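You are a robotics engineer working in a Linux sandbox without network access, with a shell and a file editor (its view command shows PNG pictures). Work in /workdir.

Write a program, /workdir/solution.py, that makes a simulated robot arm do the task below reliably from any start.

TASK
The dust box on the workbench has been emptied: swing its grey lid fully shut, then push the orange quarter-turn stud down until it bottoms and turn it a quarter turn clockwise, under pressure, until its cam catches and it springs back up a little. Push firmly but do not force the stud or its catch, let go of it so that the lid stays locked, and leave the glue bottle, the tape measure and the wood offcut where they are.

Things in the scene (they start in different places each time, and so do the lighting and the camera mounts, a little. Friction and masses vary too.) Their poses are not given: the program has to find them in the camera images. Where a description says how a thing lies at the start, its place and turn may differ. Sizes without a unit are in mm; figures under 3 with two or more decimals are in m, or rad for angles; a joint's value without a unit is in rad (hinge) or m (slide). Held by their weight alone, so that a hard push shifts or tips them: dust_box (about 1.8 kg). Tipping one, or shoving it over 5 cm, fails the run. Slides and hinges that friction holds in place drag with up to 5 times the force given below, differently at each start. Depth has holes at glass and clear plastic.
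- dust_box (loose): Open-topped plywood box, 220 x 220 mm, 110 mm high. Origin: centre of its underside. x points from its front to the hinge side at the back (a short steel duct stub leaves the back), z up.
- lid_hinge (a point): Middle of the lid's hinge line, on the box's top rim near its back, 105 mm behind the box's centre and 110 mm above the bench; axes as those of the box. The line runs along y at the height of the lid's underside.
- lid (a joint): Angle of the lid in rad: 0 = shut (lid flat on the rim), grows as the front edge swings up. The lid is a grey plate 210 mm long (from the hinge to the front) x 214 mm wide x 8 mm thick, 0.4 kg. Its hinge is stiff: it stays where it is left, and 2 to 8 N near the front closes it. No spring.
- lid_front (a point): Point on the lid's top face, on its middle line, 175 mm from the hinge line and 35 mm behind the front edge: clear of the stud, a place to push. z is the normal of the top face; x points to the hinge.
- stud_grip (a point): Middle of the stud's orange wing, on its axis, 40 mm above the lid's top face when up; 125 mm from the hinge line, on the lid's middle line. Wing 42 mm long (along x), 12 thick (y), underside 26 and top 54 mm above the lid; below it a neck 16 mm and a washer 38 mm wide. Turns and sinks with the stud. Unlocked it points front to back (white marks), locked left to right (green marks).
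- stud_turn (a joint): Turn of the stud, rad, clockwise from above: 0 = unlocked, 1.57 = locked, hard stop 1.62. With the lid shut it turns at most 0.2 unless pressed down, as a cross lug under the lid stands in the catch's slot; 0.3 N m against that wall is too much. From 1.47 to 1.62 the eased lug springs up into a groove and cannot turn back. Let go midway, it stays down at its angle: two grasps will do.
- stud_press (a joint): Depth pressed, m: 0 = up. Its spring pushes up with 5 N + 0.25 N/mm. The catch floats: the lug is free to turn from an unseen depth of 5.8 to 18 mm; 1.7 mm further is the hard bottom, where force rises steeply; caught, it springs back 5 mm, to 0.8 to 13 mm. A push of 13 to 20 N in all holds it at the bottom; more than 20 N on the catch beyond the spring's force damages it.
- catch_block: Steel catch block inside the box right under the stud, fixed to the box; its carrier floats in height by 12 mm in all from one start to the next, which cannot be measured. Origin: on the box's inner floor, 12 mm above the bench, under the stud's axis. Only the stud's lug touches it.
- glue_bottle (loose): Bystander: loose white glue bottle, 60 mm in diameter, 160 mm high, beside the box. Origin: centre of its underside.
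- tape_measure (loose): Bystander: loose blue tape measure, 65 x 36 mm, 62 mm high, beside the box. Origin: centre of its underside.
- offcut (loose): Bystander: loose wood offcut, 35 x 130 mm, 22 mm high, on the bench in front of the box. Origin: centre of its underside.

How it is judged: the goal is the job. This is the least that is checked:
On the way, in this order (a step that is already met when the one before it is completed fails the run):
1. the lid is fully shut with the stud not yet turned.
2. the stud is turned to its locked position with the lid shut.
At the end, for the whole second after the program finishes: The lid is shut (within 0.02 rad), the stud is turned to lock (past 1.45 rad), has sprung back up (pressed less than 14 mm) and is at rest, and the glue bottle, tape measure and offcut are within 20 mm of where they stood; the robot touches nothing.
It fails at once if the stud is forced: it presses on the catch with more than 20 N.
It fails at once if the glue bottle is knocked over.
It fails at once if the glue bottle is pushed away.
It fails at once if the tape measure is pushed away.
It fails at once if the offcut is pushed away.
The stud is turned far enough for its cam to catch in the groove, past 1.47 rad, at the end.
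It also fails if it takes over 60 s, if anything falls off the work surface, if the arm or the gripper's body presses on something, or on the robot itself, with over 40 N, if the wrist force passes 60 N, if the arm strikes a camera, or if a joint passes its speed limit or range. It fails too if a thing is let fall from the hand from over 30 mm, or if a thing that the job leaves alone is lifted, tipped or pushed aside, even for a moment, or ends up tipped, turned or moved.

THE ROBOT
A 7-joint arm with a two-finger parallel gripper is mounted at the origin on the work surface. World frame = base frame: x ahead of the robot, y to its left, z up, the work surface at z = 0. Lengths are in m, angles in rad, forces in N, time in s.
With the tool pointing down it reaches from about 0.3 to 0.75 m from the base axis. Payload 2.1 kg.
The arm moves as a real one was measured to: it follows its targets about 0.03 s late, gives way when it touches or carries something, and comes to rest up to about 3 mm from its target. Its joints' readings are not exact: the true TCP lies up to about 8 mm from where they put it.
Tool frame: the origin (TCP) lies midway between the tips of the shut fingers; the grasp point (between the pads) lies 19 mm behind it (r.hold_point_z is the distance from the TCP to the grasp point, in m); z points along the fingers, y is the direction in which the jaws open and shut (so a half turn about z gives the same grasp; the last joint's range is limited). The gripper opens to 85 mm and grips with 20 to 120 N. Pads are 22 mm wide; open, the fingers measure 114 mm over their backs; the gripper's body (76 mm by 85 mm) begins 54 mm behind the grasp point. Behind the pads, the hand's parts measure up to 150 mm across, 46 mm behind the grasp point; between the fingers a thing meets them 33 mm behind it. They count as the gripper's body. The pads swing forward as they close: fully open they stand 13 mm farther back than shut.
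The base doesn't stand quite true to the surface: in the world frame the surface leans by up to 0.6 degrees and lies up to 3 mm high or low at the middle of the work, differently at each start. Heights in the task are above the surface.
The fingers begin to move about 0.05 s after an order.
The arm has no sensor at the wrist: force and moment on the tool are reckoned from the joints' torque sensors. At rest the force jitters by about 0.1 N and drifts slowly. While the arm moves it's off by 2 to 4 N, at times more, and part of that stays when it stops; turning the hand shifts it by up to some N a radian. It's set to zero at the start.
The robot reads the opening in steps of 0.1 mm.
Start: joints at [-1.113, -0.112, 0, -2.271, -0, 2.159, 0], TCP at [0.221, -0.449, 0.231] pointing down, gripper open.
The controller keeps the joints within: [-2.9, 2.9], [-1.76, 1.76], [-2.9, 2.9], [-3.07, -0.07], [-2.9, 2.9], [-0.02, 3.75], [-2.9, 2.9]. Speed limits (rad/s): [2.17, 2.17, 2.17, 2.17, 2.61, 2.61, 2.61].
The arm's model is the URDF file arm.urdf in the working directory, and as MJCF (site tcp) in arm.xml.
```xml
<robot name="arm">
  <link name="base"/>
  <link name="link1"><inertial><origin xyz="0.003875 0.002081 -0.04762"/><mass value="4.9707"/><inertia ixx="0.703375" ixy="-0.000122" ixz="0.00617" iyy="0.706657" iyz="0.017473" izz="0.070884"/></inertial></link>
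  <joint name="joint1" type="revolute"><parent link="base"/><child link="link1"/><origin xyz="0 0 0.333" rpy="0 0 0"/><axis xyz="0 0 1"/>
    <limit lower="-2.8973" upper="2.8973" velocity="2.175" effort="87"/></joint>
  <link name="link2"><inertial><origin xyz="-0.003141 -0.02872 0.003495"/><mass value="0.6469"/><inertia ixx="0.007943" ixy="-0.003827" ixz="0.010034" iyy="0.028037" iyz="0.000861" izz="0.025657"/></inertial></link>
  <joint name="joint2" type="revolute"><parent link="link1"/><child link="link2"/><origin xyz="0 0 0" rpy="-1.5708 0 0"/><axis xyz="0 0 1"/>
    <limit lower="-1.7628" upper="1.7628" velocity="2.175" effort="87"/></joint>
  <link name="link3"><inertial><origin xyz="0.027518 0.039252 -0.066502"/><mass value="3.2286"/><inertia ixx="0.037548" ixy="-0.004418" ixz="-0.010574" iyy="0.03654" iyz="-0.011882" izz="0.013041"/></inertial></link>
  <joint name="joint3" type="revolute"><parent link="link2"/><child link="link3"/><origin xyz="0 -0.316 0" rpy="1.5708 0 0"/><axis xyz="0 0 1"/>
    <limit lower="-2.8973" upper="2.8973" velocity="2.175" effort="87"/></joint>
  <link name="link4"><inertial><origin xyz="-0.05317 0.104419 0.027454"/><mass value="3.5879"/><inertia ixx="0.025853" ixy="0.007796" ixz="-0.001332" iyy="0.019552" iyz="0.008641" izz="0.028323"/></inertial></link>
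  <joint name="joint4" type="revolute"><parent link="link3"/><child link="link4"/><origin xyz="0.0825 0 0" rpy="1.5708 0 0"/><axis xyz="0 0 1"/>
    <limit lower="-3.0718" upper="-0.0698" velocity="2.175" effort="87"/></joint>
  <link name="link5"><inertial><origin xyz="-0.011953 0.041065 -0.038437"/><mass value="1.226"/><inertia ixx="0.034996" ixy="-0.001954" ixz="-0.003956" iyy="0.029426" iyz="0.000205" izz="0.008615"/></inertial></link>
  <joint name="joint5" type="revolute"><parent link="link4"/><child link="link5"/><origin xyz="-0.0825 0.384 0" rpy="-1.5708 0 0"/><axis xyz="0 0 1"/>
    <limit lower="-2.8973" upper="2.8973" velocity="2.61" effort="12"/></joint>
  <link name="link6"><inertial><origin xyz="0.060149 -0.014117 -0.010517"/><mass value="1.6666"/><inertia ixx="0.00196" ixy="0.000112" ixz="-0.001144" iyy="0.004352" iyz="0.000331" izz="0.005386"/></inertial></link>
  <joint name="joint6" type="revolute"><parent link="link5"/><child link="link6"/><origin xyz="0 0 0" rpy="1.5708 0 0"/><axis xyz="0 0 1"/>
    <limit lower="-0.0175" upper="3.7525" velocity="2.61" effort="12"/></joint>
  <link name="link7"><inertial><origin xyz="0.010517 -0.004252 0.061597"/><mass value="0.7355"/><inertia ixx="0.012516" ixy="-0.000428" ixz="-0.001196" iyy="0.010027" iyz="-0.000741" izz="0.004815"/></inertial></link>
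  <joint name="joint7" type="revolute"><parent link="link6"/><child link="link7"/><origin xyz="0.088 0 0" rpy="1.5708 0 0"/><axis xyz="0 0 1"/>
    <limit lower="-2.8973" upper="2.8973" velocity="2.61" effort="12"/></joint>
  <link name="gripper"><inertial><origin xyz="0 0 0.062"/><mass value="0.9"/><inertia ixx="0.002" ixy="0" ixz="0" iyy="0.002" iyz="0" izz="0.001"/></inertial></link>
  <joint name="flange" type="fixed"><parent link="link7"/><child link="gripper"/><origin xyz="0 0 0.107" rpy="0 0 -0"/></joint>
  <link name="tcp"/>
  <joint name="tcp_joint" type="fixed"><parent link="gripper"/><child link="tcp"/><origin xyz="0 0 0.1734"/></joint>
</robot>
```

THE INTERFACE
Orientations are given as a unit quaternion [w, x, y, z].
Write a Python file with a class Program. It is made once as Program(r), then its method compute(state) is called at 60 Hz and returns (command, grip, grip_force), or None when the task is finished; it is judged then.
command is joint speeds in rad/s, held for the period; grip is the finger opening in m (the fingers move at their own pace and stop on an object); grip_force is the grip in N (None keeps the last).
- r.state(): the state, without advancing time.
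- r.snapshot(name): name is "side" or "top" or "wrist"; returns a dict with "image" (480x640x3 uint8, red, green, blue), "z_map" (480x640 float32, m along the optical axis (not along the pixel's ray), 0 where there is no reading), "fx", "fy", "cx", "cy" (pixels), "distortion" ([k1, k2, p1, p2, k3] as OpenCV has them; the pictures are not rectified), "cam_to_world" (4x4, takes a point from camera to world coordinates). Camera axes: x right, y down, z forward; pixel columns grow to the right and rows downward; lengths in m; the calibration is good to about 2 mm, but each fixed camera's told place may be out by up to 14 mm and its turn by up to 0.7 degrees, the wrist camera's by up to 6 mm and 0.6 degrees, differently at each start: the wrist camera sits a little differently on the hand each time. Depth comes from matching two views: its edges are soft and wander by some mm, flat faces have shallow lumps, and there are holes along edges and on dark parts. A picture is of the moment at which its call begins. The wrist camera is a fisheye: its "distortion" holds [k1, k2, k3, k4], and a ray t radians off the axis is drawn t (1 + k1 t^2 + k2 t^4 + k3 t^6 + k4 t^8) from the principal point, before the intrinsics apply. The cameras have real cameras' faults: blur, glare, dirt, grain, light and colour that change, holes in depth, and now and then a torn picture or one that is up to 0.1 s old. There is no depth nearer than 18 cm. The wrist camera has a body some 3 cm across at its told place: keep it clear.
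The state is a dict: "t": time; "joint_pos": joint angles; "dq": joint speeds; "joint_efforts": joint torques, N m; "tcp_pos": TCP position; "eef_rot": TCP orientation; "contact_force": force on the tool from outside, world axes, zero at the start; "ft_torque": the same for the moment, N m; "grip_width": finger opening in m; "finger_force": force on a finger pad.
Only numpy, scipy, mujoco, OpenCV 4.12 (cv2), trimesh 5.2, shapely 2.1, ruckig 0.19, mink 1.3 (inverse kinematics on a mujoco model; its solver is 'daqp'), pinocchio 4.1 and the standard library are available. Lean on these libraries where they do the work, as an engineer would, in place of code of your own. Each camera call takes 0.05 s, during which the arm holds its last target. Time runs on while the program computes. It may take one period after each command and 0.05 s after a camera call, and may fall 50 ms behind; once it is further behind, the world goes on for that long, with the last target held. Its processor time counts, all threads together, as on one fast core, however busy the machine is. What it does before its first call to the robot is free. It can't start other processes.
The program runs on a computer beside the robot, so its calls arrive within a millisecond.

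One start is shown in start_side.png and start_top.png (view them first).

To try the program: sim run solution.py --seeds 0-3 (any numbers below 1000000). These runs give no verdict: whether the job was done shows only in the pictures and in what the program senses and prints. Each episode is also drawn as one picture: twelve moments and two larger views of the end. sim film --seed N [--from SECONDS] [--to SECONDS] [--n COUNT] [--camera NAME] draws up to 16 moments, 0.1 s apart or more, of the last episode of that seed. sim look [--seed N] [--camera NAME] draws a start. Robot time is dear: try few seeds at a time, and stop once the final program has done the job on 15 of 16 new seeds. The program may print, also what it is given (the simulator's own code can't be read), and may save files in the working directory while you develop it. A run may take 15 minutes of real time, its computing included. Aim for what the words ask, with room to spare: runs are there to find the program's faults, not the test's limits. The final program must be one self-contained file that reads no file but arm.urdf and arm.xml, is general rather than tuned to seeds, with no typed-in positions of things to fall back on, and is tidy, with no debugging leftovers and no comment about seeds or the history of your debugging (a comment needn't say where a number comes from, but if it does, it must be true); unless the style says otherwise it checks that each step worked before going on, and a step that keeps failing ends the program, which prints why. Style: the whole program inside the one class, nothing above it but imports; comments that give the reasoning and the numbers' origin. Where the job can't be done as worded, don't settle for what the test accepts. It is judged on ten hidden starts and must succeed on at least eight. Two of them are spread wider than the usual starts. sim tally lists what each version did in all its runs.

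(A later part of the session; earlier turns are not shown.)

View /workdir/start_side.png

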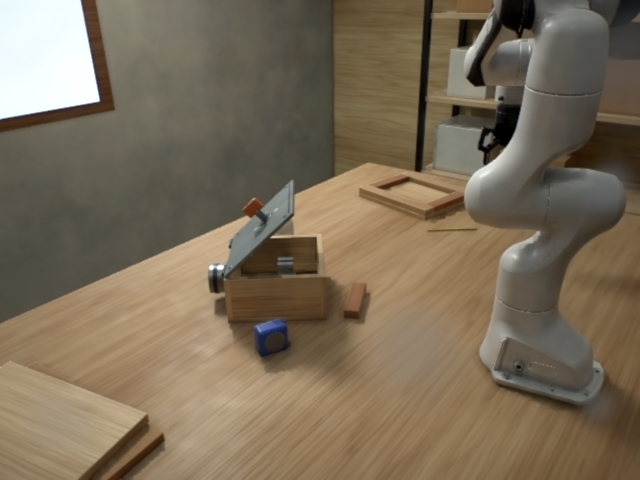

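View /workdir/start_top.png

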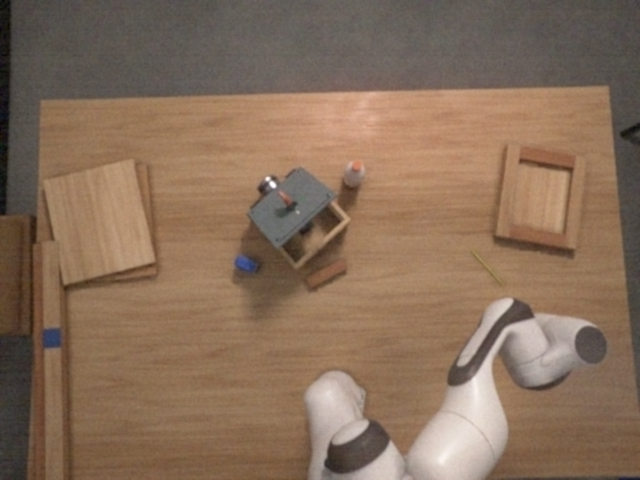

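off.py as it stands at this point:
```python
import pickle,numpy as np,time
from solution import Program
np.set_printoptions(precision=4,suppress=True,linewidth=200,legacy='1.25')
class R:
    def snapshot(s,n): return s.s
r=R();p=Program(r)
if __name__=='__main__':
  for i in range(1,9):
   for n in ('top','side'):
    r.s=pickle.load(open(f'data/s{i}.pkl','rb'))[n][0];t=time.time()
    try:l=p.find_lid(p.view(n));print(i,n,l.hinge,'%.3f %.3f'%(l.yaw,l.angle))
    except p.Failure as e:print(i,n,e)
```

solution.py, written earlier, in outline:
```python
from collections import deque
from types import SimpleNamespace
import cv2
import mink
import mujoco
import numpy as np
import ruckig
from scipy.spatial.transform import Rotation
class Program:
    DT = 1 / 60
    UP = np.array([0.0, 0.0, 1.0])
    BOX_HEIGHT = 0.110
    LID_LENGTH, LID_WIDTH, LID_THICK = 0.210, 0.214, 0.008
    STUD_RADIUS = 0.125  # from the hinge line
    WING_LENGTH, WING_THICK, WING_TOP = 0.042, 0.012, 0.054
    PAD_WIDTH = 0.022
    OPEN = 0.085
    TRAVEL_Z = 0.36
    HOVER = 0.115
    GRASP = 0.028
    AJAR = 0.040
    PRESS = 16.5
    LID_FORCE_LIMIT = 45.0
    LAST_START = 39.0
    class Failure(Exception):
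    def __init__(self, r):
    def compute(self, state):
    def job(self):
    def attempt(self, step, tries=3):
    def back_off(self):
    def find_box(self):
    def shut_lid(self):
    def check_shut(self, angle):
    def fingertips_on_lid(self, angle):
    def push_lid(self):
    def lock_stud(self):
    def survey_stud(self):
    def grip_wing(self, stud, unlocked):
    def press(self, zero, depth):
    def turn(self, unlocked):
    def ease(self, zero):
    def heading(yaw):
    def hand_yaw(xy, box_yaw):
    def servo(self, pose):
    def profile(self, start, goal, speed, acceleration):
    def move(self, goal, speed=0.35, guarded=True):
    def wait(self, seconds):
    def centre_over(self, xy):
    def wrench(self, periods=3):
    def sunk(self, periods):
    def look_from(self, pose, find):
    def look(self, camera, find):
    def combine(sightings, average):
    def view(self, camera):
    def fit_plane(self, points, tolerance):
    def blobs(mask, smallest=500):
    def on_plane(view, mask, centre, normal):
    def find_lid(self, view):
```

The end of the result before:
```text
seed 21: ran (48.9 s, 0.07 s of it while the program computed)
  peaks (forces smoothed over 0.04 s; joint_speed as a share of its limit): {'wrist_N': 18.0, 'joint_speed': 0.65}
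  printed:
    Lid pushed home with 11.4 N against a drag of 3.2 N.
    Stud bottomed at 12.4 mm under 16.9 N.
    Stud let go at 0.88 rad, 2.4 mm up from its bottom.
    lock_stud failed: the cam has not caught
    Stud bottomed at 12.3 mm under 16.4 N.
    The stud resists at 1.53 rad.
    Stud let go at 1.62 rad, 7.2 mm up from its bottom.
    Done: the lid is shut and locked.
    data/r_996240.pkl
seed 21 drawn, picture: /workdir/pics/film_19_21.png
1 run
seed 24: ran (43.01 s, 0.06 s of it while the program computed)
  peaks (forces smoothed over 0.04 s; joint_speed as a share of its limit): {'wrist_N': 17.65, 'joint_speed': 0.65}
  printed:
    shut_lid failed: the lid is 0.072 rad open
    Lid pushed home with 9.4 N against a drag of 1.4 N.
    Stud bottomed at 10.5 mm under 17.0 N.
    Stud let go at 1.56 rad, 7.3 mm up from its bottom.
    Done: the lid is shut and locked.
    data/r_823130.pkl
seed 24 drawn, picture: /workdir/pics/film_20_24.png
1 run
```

```bash
cd /workdir; python -c "
import pickle,numpy as np
np.set_printoptions(precision=2,suppress=True,linewidth=200)
log,shots=pickle.load(open('data/r_996240.pkl','rb'))
g=lambda k:np.array([l[k] for l in log])
tag=g('tag');q=g('joint_pos')[:,6];qc=g('qc')[:,6]
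i=np.flatnonzero(tag=='turn.turn')[-1];k=np.arange(i-12,i+22)
L=80*(qc[k-1]-q[k]-0.019*60*(qc[k-1]-qc[k-2]));print(L-L[0]);print(g('ft_torque')[k,2]-g('ft_torque')[k[0],2])
"
```

View /workdir/pics/film_20_24.png

```text
[ 0.   -0.   -0.    0.   -0.    0.    0.    0.    0.01  0.02  0.04  0.06  0.08  0.1   0.16  0.1   0.09  0.06  0.01 -0.07 -0.17 -0.25 -0.31 -0.35 -0.38 -0.41 -0.44 -0.47 -0.5  -0.53 -0.55 -0.56 -0.57
 -0.58]
[ 0.   -0.01  0.08  0.01  0.16  0.23  0.14  0.18  0.24  0.21  0.19  0.19  0.18  0.16  0.21  0.15  0.18  0.16  0.17  0.17  0.15  0.11  0.01  0.01  0.04 -0.03 -0.02 -0.15 -0.14 -0.13 -0.14 -0.18 -0.14
 -0.16]
```

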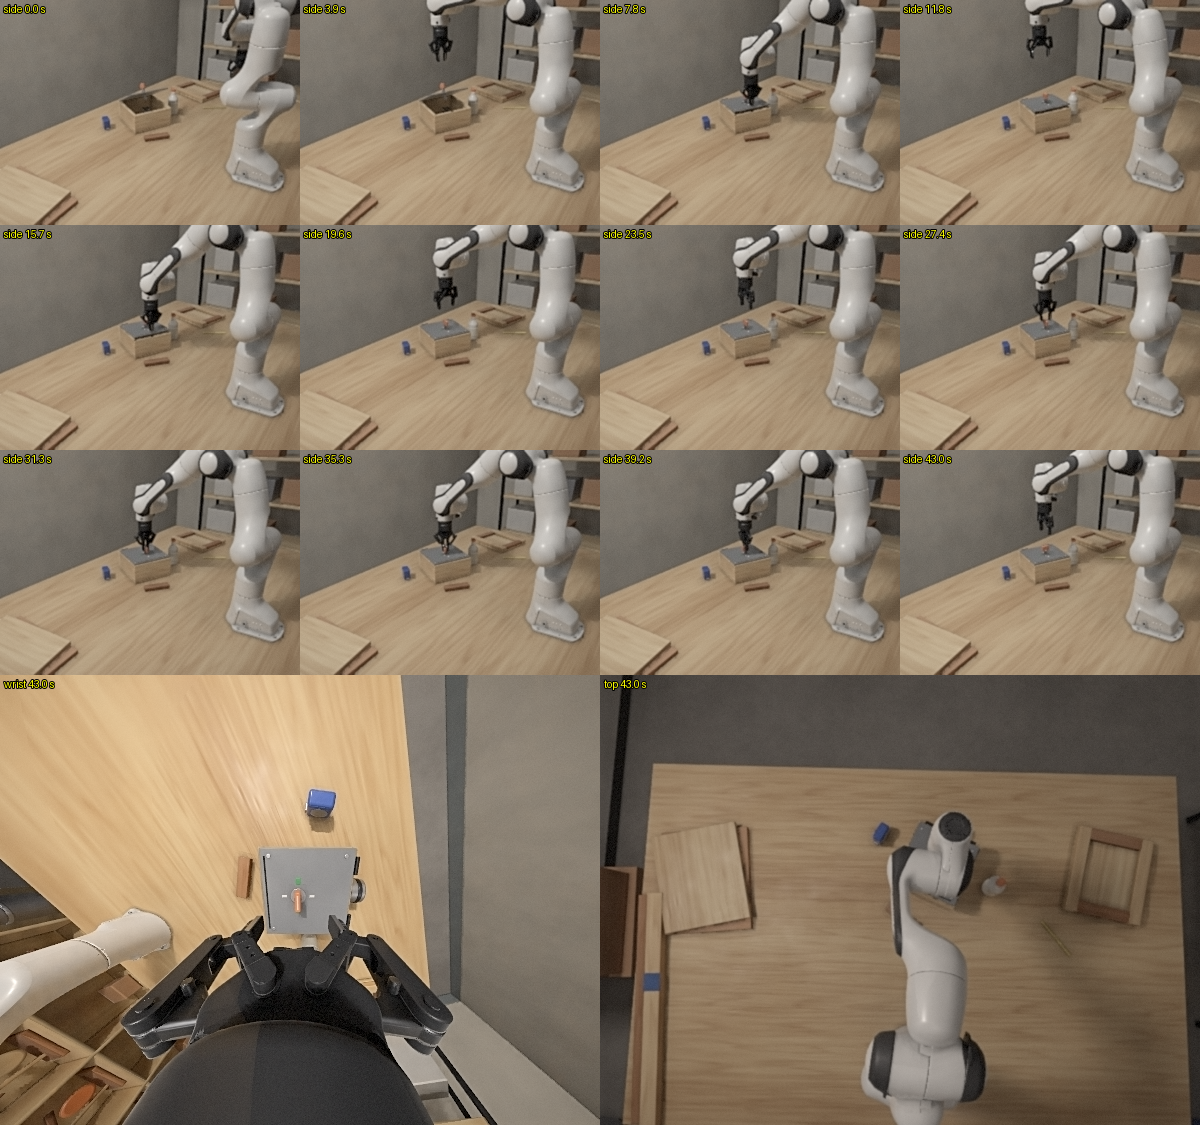

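```bash
cd /workdir; cat > marg.py <<'E'
import glob,sys
from off import *
from types import SimpleNamespace as NS
for f in sorted(glob.glob('data/r_*.pkl')):
    log,shots=pickle.load(open(f,'rb'));p.lid=None;miss=0;rows=[]
    for tag,n,s,st in shots:
        r.s=s
        try:
            v=p.view(n);l=p.find_lid(v)
            if p.lid is None:p.lid=l;top=l
            if n=='wrist' and l.angle>.2: w=l
            if abs(l.angle)<.02: x=p.find_stud(v);rows.append([*x.xy*1e3,x.turn,x.depth*1e3,x.lid_yaw,x.lid_angle])
        except p.Failure as e: miss+=1;print('   ',tag,n,e)
    R_=np.array(rows);pre=R_[R_[:,2]<.3]
    F=np.array([l['contact_force'] for l in log]);q=np.array([l['joint_pos'] for l in log])
    print(f[7:13],'stud',w.stud,'yaw %.2f ang %.2f'%(w.yaw,w.angle),'top-wrist',(1e3*(top.hinge-w.hinge)).round(),'open->shut',(pre[:3,:2].mean(0)-1e3*w.stud).round(1),'turn0 %.2f+-%.3f'%(pre[:,2].mean(),pre[:,2].std()),'yawsd %.4f'%R_[:,4].std(),'maxang %.4f'%abs(R_[:,5]).max(),'miss',miss,'q7',q[:,6].min().round(2),q[:,6].max().round(2))
E
python marg.py
cat > kin.py <<'E'
# kinematic mock: ideal arm, perception replaced by truth, simple contacts
import numpy as np,itertools,io,contextlib
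from types import SimpleNamespace as NS
from solution import Program
class M(Program):
    def look(s,cam,find):
        a=s.a if s.lid_z is None else 0.
        h=np.r_[s.c+.105*s.heading(s.y)[:2],.11];st=h[:2]-.125*s.heading(s.y)[:2]
        if find==s.find_lid: return NS(hinge=h,yaw=s.y,angle=a,stud=st)
        return NS(xy=st,turn=s.tn,depth=0.,lid_yaw=s.y,lid_angle=0.)
    def push_lid(s):
        p=s.fingertips_on_lid(s.a+.12);yield from s.move([*p[:2],*s.pose[2:]]);yield from s.move(p,.2)
        for (b,) in s.profile([s.a+.12],[0],[.3],[1.]): yield s.servo(s.fingertips_on_lid(b))
        s.lid_z=.118
    def grip_wing(s,stud,u):
        yield from s.move([*stud.xy,.233,u]);yield from s.move([*stud.xy,.126,u],.15)
    def press(s,z,d): return .007;yield
    def turn(s,u): yield from s.move([*s.pose[:3],u-1.571]);s.tn=1.57
    def ease(s,z): return;yield
for rad,az,dy,a in itertools.product((.38,.72),(-.7,.8),(-1.3,0,1.0,1.3),(.25,1.15)):
    p=M(None);p.c=rad*p.heading(az)[:2];p.y=az+dy;p.a=a;p.tn=0.
    q=np.array([-1.113,-.112,0,-2.271,0,2.159,0.]);p.config.update(q);t=0;Q=[];err=0;o=io.StringIO()
    with contextlib.redirect_stdout(o):
      while True:
        T=p.config.get_transform_frame_to_world('tcp','site').translation()
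        if p.pose is not None: err=max(err,np.linalg.norm(T-p.pose[:3]))
        c=p.compute(dict(t=t,joint_pos=p.config.q,tcp_pos=T,contact_force=np.zeros(3),ft_torque=np.zeros(3)))
        if c is None:break
        t+=1/60;Q.append(np.r_[p.config.q,c[0]])
    Q=np.array(Q);print(rad,az,dy,a,'t %.0f err %.1f'%(t,err*1e3),'q4',Q[:,3].min().round(2),Q[:,3].max().round(2),'q7',Q[:,6].min().round(2),Q[:,6].max().round(2),'v',abs(Q[:,7:]).max().round(2),o.getvalue().splitlines()[-1])
E
python kin.py
```

```text
448858 stud [ 0.5551 -0.1046] yaw 0.02 ang 0.35 top-wrist [-10.  -4.   2.] open->shut [-4.5  2.3] turn0 0.03+-0.010 yawsd 0.0023 maxang 0.0012 miss 0 q7 -1.78 1.36
742661 stud [ 0.4754 -0.1307] yaw 0.28 ang 0.64 top-wrist [-2. -3. -0.] open->shut [-0.3  2.6] turn0 0.08+-0.005 yawsd 0.0016 maxang 0.0014 miss 0 q7 -2.11 1.02
777206 stud [0.5698 0.0001] yaw -0.01 ang 0.76 top-wrist [-15.   5. -17.] open->shut [2.5 3.4] turn0 0.03+-0.019 yawsd 0.0028 maxang 0.0015 miss 0 q7 -1.56 1.58
790426 stud [ 0.5314 -0.0106] yaw 0.32 ang 0.40 top-wrist [-6. -1.  2.] open->shut [-1.8  0.9] turn0 0.03+-0.013 yawsd 0.0032 maxang 0.0015 miss 0 q7 -1.91 1.23
823130 stud [ 0.5886 -0.0754] yaw -0.39 ang 0.50 top-wrist [ -4.  30. -13.] open->shut [-0.6  2. ] turn0 0.03+-0.009 yawsd 0.0026 maxang 0.0015 miss 0 q7 -1.3 1.84
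835302 stud [0.5713 0.1363] yaw 0.14 ang 0.66 top-wrist [ -6. -12. -11.] open->shut [-3.   0.7] turn0 0.06+-0.006 yawsd 0.0039 maxang 0.0018 miss 0 q7 -1.48 1.65
884319 stud [ 0.5755 -0.1434] yaw -0.07 ang 0.70 top-wrist [-14.  12. -18.] open->shut [1.2 1.9] turn0 0.02+-0.011 yawsd 0.0014 maxang 0.0014 miss 0 q7 -1.74 1.4
996240 stud [ 0.5583 -0.0859] yaw -0.78 ang 0.43 top-wrist [ 5. 17.  5.] open->shut [-1.6  1.9] turn0 0.09+-0.014 yawsd 0.0022 maxang 0.0017 miss 0 q7 -0.94 2.26
0.38 -0.7 -1.3 0.25 t 20 err 0.0 q4 -2.81 -2.03 q7 -2.75 0.39 v 1.7 Done: the lid is shut and locked.
0.38 -0.7 -1.3 1.15 t 21 err 0.1 q4 -2.81 -2.03 q7 -2.75 1.49 v 1.89 Done: the lid is shut and locked.
0.38 -0.7 0 0.25 t 19 err 0.0 q4 -2.98 -2.03 q7 -1.57 1.57 v 1.7 Done: the lid is shut and locked.
0.38 -0.7 0 1.15 t 21 err 0.0 q4 -2.98 -2.03 q7 -1.57 1.57 v 1.7 Done: the lid is shut and locked.
0.38 -0.7 1.0 0.25 t 19 err 0.0 q4 -2.87 -2.03 q7 -2.62 0.53 v 1.7 Done: the lid is shut and locked.
0.38 -0.7 1.0 1.15 t 22 err 0.0 q4 -2.87 -2.03 q7 -2.62 0.53 v 1.7 Done: the lid is shut and locked.
0.38 -0.7 1.3 0.25 t 20 err 0.0 q4 -2.81 -2.03 q7 -2.75 0.39 v 1.7 Done: the lid is shut and locked.
0.38 -0.7 1.3 1.15 t 22 err 0.0 q4 -2.81 -2.03 q7 -2.75 0.39 v 1.7 Done: the lid is shut and locked.
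0.38 0.8 -1.3 0.25 t 21 err 0.1 q4 -2.81 -2.03 q7 -2.75 0.39 v 1.7 Done: the lid is shut and locked.
0.38 0.8 -1.3 1.15 t 22 err 0.0 q4 -2.81 -2.03 q7 -2.75 1.49 v 1.7 Done: the lid is shut and locked.
0.38 0.8 0 0.25 t 21 err 0.0 q4 -2.98 -2.03 q7 -1.57 1.57 v 1.7 Done: the lid is shut and locked.
0.38 0.8 0 1.15 t 23 err 0.0 q4 -2.98 -2.03 q7 -1.57 1.57 v 1.7 Done: the lid is shut and locked.
0.38 0.8 1.0 0.25 t 21 err 0.0 q4 -2.87 -2.03 q7 -2.62 0.53 v 1.7 Done: the lid is shut and locked.
0.38 0.8 1.0 1.15 t 23 err 0.0 q4 -2.87 -2.03 q7 -2.62 0.53 v 1.7 Done: the lid is shut and locked.
0.38 0.8 1.3 0.25 t 21 err 0.1 q4 -2.81 -2.03 q7 -2.75 0.39 v 1.7 Done: the lid is shut and locked.
0.38 0.8 1.3 1.15 t 23 err 0.1 q4 -2.81 -2.03 q7 -2.75 0.39 v 1.7 Done: the lid is shut and locked.
0.72 -0.7 -1.3 0.25 t 20 err 0.0 q4 -2.27 -1.04 q7 -2.75 0.39 v 1.7 Done: the lid is shut and locked.
0.72 -0.7 -1.3 1.15 t 21 err 1.4 q4 -2.27 -0.44 q7 -2.75 1.4 v 1.73 Done: the lid is shut and locked.
0.72 -0.7 0 0.25 t 19 err 0.0 q4 -2.27 -1.24 q7 -1.57 1.57 v 1.7 Done: the lid is shut and locked.
0.72 -0.7 0 1.15 t 9 err 31.6 q4 -2.27 -0.1 q7 -0.0 0.03 v 1.6 Stopped: shut_lid failed 3 times
0.72 -0.7 1.0 0.25 t 19 err 0.0 q4 -2.27 -1.17 q7 -2.59 0.55 v 1.7 Done: the lid is shut and locked.
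0.72 -0.7 1.0 1.15 t 22 err 12.7 q4 -2.27 -0.46 q7 -2.59 0.55 v 1.7 Done: the lid is shut and locked.
0.72 -0.7 1.3 0.25 t 20 err 0.0 q4 -2.27 -1.04 q7 -2.75 0.39 v 1.7 Done: the lid is shut and locked.
0.72 -0.7 1.3 1.15 t 22 err 1.6 q4 -2.27 -0.45 q7 -2.75 0.39 v 1.7 Done: the lid is shut and locked.
0.72 0.8 -1.3 0.25 t 21 err 0.1 q4 -2.44 -1.04 q7 -2.75 0.39 v 1.7 Done: the lid is shut and locked.
0.72 0.8 -1.3 1.15 t 18 err 65.6 q4 -2.41 -0.1 q7 0.0 1.4 v 1.6 Stopped: shut_lid failed 3 times
0.72 0.8 0 0.25 t 21 err 0.0 q4 -2.47 -1.24 q7 -1.57 1.57 v 1.7 Done: the lid is shut and locked.
0.72 0.8 0 1.15 t 11 err 31.6 q4 -2.47 -0.1 q7 -0.05 0.26 v 1.6 Stopped: shut_lid failed 3 times
0.72 0.8 1.0 0.25 t 21 err 0.0 q4 -2.49 -1.17 q7 -2.59 0.55 v 1.7 Done: the lid is shut and locked.
0.72 0.8 1.0 1.15 t 18 err 80.6 q4 -2.52 -0.1 q7 -1.09 0.0 v 1.6 Stopped: shut_lid failed 3 times
0.72 0.8 1.3 0.25 t 21 err 0.0 q4 -2.5 -1.04 q7 -2.75 0.39 v 1.7 Done: the lid is shut and locked.
0.72 0.8 1.3 1.15 t 18 err 65.6 q4 -2.53 -0.1 q7 -1.4 0.0 v 1.6 Stopped: shut_lid failed 3 times
```

```bash
cd /workdir; sim run solution.py --seeds 1000-1003 | grep -v drawn;  sim run solution.py --seeds 1004-1007
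```

```text
seed 1000: ran (37.57 s)
  peaks (forces smoothed over 0.04 s; joint_speed as a share of its limit): {'wrist_N': 17.7, 'joint_speed': 0.65}
  printed:
    Lid pushed home with 10.1 N against a drag of 2.1 N.
    Stud bottomed at 19.2 mm under 17.1 N.
    Stud let go at 1.56 rad, 7.5 mm up from its bottom.
    Done: the lid is shut and locked.
seed 1001: ran (36.5 s)
  peaks (forces smoothed over 0.04 s; joint_speed as a share of its limit): {'wrist_N': 17.01, 'joint_speed': 0.65}
  printed:
    Lid pushed home with 11.3 N against a drag of 3.1 N.
    Stud bottomed at 10.7 mm under 16.6 N.
    Stud let go at 1.57 rad, 7.3 mm up from its bottom.
    Done: the lid is shut and locked.
seed 1002: ran (36.68 s)
  peaks (forces smoothed over 0.04 s; joint_speed as a share of its limit): {'wrist_N': 17.73, 'joint_speed': 0.65}
  printed:
    Lid pushed home with 11.6 N against a drag of 3.6 N.
    Stud bottomed at 10.3 mm under 16.9 N.
    Stud let go at 1.57 rad, 7.4 mm up from its bottom.
    Done: the lid is shut and locked.
seed 1003: ran (35.67 s)
  peaks (forces smoothed over 0.04 s; joint_speed as a share of its limit): {'wrist_N': 18.97, 'joint_speed': 0.65}
  printed:
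    Lid pushed home with 11.4 N against a drag of 3.0 N.
    Stud bottomed at 9.8 mm under 17.0 N.
    Stud let go at 1.57 rad, 7.4 mm up from its bottom.
    Done: the lid is shut and locked.
4 run
seed 1004: ran (36.9 s)
  peaks (forces smoothed over 0.04 s; joint_speed as a share of its limit): {'wrist_N': 18.01, 'joint_speed': 0.65}
  printed:
    Lid pushed home with 11.5 N against a drag of 3.3 N.
    Stud bottomed at 17.8 mm under 17.0 N.
    Stud let go at 1.56 rad, 7.3 mm up from its bottom.
    Done: the lid is shut and locked.
seed 1005: ran (36.93 s)
  peaks (forces smoothed over 0.04 s; joint_speed as a share of its limit): {'wrist_N': 17.5, 'joint_speed': 0.65}
  printed:
    Lid pushed home with 9.5 N against a drag of 1.3 N.
    Stud bottomed at 18.7 mm under 16.9 N.
    Stud let go at 1.58 rad, 7.4 mm up from its bottom.
    Done: the lid is shut and locked.
seed 1006: ran (36.85 s)
  peaks (forces smoothed over 0.04 s; joint_speed as a share of its limit): {'wrist_N': 17.27, 'joint_speed': 0.65}
  printed:
    Lid pushed home with 9.6 N against a drag of 1.3 N.
    Stud bottomed at 20.2 mm under 17.0 N.
    Stud let go at 1.57 rad, 7.3 mm up from its bottom.
    Done: the lid is shut and locked.
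seed 1007: ran (35.7 s)
  peaks (forces smoothed over 0.04 s; joint_speed as a share of its limit): {'wrist_N': 15.45, 'joint_speed': 0.65}
  printed:
    Lid pushed home with 10.7 N against a drag of 2.4 N.
    Stud bottomed at 12.5 mm under 16.9 N.
    Stud let go at 1.57 rad, 7.5 mm up from its bottom.
    Done: the lid is shut and locked.
seed 1004 drawn, picture: /workdir/pics/film_28_1004.png
seed 1005 drawn, picture: /workdir/pics/film_28_1005.png
seed 1006 drawn, picture: /workdir/pics/film_28_1006.png
seed 1007 drawn, picture: /workdir/pics/film_28_1007.png
4 run
```

```bash
cd /workdir; sim run solution.py --seeds 1008-1011 | grep -v drawn;  sim run solution.py --seeds 1012-1015 | grep -v drawn; sim tally; python - <<'E'
import cv2,glob,numpy as np
ims=[]
for s in range(1000,1016):
    im=cv2.imread(sorted(glob.glob(f'pics/film_*_{s}.png'))[-1])
    a=im[50:190,50:250];b=im[500:640,950:1150];w=cv2.resize(im[780:980,200:400],(280,280),interpolation=2)
    t=np.hstack([np.vstack([a,b]),w]);cv2.putText(t,str(s),(3,14),0,.5,(0,255,255));ims.append(t)
cv2.imwrite('m1.png',np.vstack([np.hstack(ims[i:i+4]) for i in range(0,16,4)]))
E
```

View /workdir/m1.png

```text
seed 1008: ran (37.52 s)
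  peaks (forces smoothed over 0.04 s; joint_speed as a share of its limit): {'wrist_N': 16.99, 'joint_speed': 0.65}
  printed:
    Lid pushed home with 12.3 N against a drag of 3.9 N.
    Stud bottomed at 18.2 mm under 17.2 N.
    Stud let go at 1.56 rad, 7.2 mm up from its bottom.
    Done: the lid is shut and locked.
seed 1009: ran (36.3 s)
  peaks (forces smoothed over 0.04 s; joint_speed as a share of its limit): {'wrist_N': 16.32, 'joint_speed': 0.65}
  printed:
    Lid pushed home with 11.4 N against a drag of 3.1 N.
    Stud bottomed at 12.2 mm under 16.8 N.
    Stud let go at 1.58 rad, 7.4 mm up from its bottom.
    Done: the lid is shut and locked.
seed 1010: ran (34.95 s)
  peaks (forces smoothed over 0.04 s; joint_speed as a share of its limit): {'wrist_N': 18.17, 'joint_speed': 0.65}
  printed:
    Lid pushed home with 12.3 N against a drag of 3.7 N.
    Stud bottomed at 10.3 mm under 16.5 N.
    Stud let go at 1.56 rad, 7.3 mm up from its bottom.
    Done: the lid is shut and locked.
seed 1011: ran (36.3 s)
  peaks (forces smoothed over 0.04 s; joint_speed as a share of its limit): {'wrist_N': 18.19, 'joint_speed': 0.65}
  printed:
    Lid pushed home with 11.7 N against a drag of 3.3 N.
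    Stud bottomed at 15.5 mm under 17.2 N.
    Stud let go at 1.57 rad, 7.4 mm up from its bottom.
    Done: the lid is shut and locked.
4 run
seed 1012: ran (37.25 s)
  peaks (forces smoothed over 0.04 s; joint_speed as a share of its limit): {'wrist_N': 17.29, 'joint_speed': 0.65}
  printed:
    Lid pushed home with 11.3 N against a drag of 3.2 N.
    Stud bottomed at 18.5 mm under 16.9 N.
    Stud let go at 1.57 rad, 7.3 mm up from its bottom.
    Done: the lid is shut and locked.
seed 1013: ran (37.2 s)
  peaks (forces smoothed over 0.04 s; joint_speed as a share of its limit): {'wrist_N': 18.13, 'joint_speed': 0.65}
  printed:
    Lid pushed home with 11.4 N against a drag of 3.3 N.
    Stud bottomed at 17.1 mm under 16.6 N.
    Stud let go at 1.57 rad, 7.5 mm up from its bottom.
    Done: the lid is shut and locked.
seed 1014: ran (37.23 s)
  peaks (forces smoothed over 0.04 s; joint_speed as a share of its limit): {'wrist_N': 17.31, 'joint_speed': 0.65}
  printed:
    Lid pushed home with 11.1 N against a drag of 2.8 N.
    Stud bottomed at 13.6 mm under 17.3 N.
    Stud let go at 1.55 rad, 7.5 mm up from its bottom.
    Done: the lid is shut and locked.
seed 1015: ran (37.13 s)
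  peaks (forces smoothed over 0.04 s; joint_speed as a share of its limit): {'wrist_N': 18.5, 'joint_speed': 0.65}
  printed:
    Lid pushed home with 8.8 N against a drag of 0.6 N.
    Stud bottomed at 18.6 mm under 17.0 N.
    Stud let go at 1.59 rad, 7.7 mm up from its bottom.
    Done: the lid is shut and locked.
4 run
version 1, grab.py: 8 runs, on seeds 1-8; peak wrist force 0 N, highest fall 0 mm, largest shift of a thing to be left alone 0 mm
version 2, exp1.py: 2 runs, on seeds 3-4; peak wrist force 21 N, highest fall 0 mm, largest shift of a thing to be left alone 0 mm
version 3, dev.py: 2 runs, on seeds 3-4; peak wrist force 19 N, highest fall 0 mm, largest shift of a thing to be left alone 0 mm
version 4, dev.py: 6 runs, on seeds 20-25; peak wrist force 19 N, highest fall 0 mm, largest shift of a thing to be left alone 0 mm
version 5, fault1.py: 1 runs, on seeds 21; peak wrist force 18 N, highest fall 0 mm, largest shift of a thing to be left alone 0 mm
version 6, fault2.py: 1 runs, on seeds 24; peak wrist force 18 N, highest fall 0 mm, largest shift of a thing to be left alone 0 mm
version 7, solution.py as it stands: 16 runs, on seeds 1000-1015; peak wrist force 19 N, highest fall 0 mm, largest shift of a thing to be left alone 0 mm
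```

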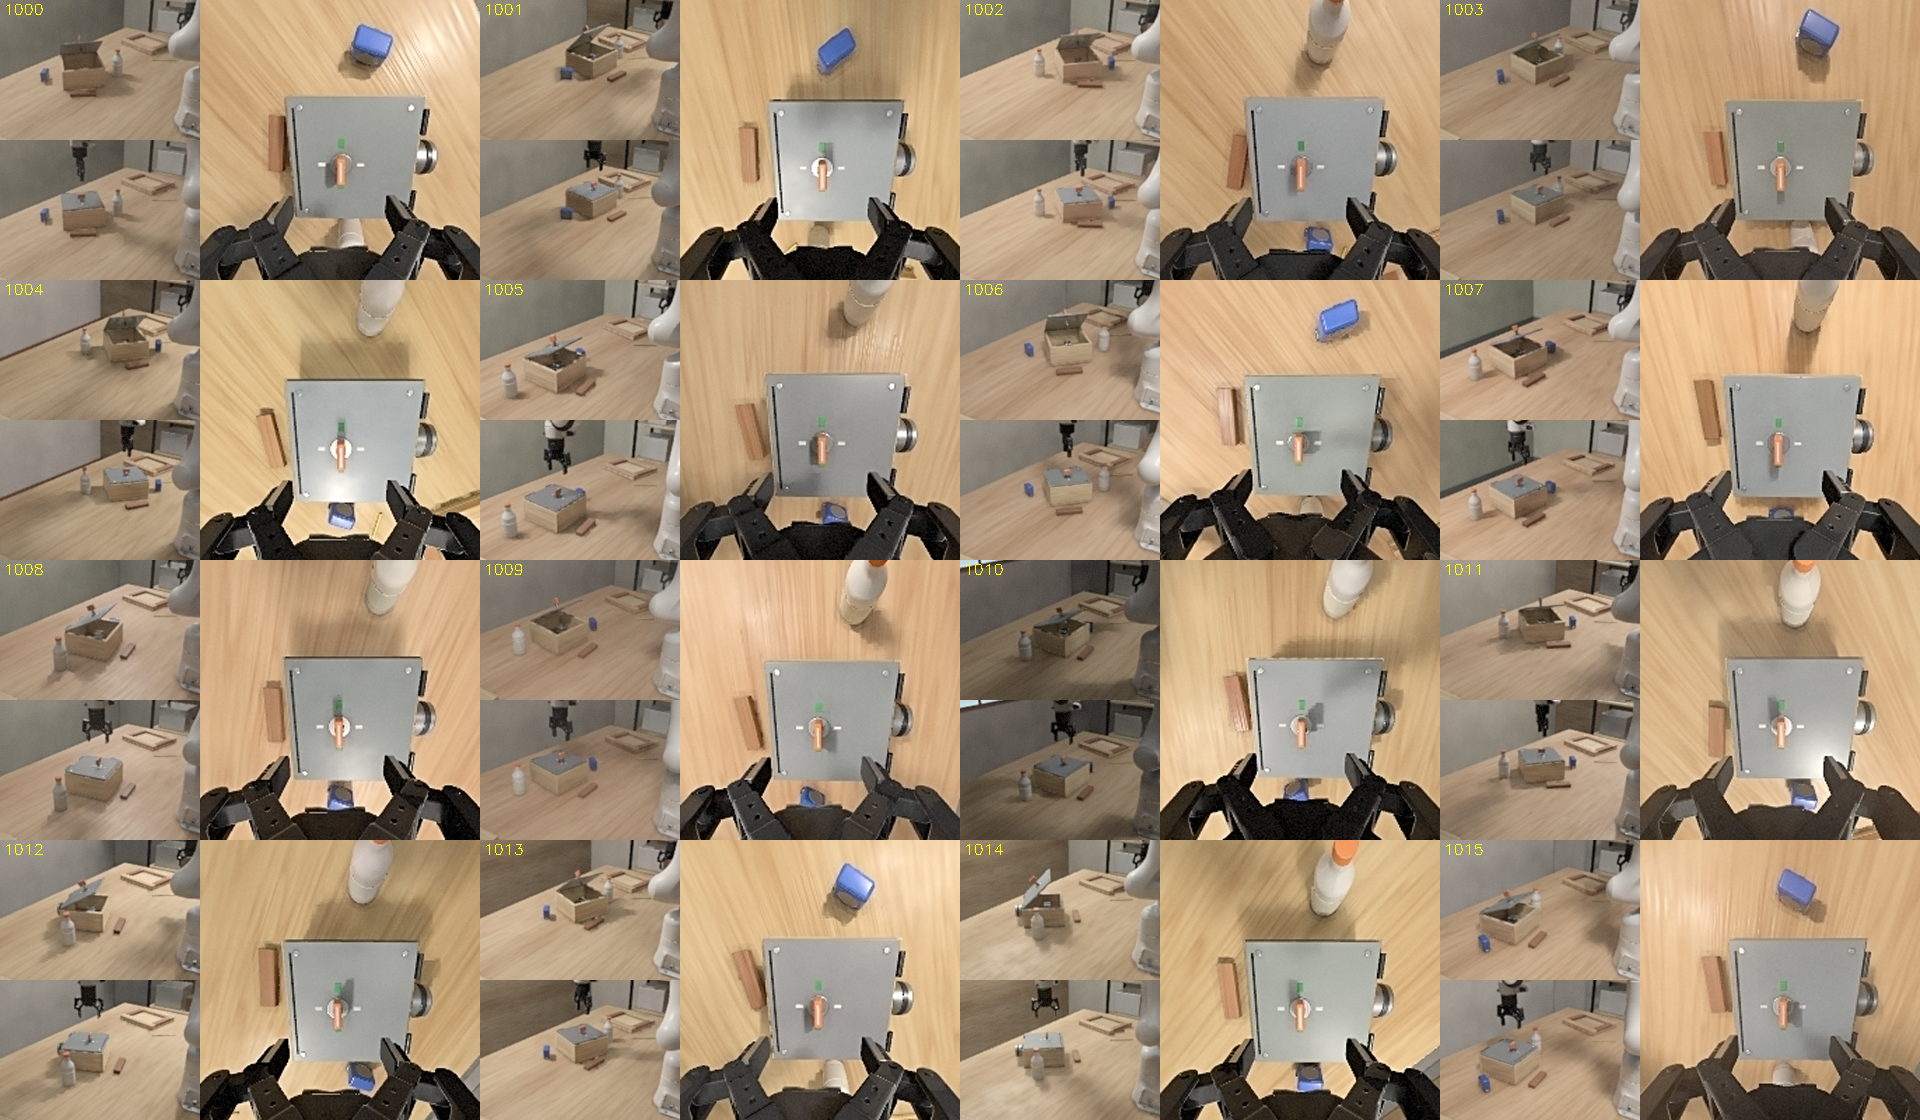

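```bash
cd /workdir; rm -rf data __pycache__ base.py exp1.py grab.py v1.py v2.py v3.py plot.py off.py tq.py lag.py marg.py kin.py dev.py devtail.py fault1.py fault2.py m1.png m2.png m3.png; ls; sim tally solution.py
```

```text
arm.urdf
arm.xml
pics
solution.py
start_side.png
start_top.png
version 1, grab.py: 8 runs, on seeds 1-8; peak wrist force 0 N, highest fall 0 mm, largest shift of a thing to be left alone 0 mm
version 2, exp1.py: 2 runs, on seeds 3-4; peak wrist force 21 N, highest fall 0 mm, largest shift of a thing to be left alone 0 mm
version 3, dev.py: 2 runs, on seeds 3-4; peak wrist force 19 N, highest fall 0 mm, largest shift of a thing to be left alone 0 mm
version 4, dev.py: 6 runs, on seeds 20-25; peak wrist force 19 N, highest fall 0 mm, largest shift of a thing to be left alone 0 mm
version 5, fault1.py: 1 runs, on seeds 21; peak wrist force 18 N, highest fall 0 mm, largest shift of a thing to be left alone 0 mm
version 6, fault2.py: 1 runs, on seeds 24; peak wrist force 18 N, highest fall 0 mm, largest shift of a thing to be left alone 0 mm
version 7, solution.py as it stands: 16 runs, on seeds 1000-1015; peak wrist force 19 N, highest fall 0 mm, largest shift of a thing to be left alone 0 mm
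```

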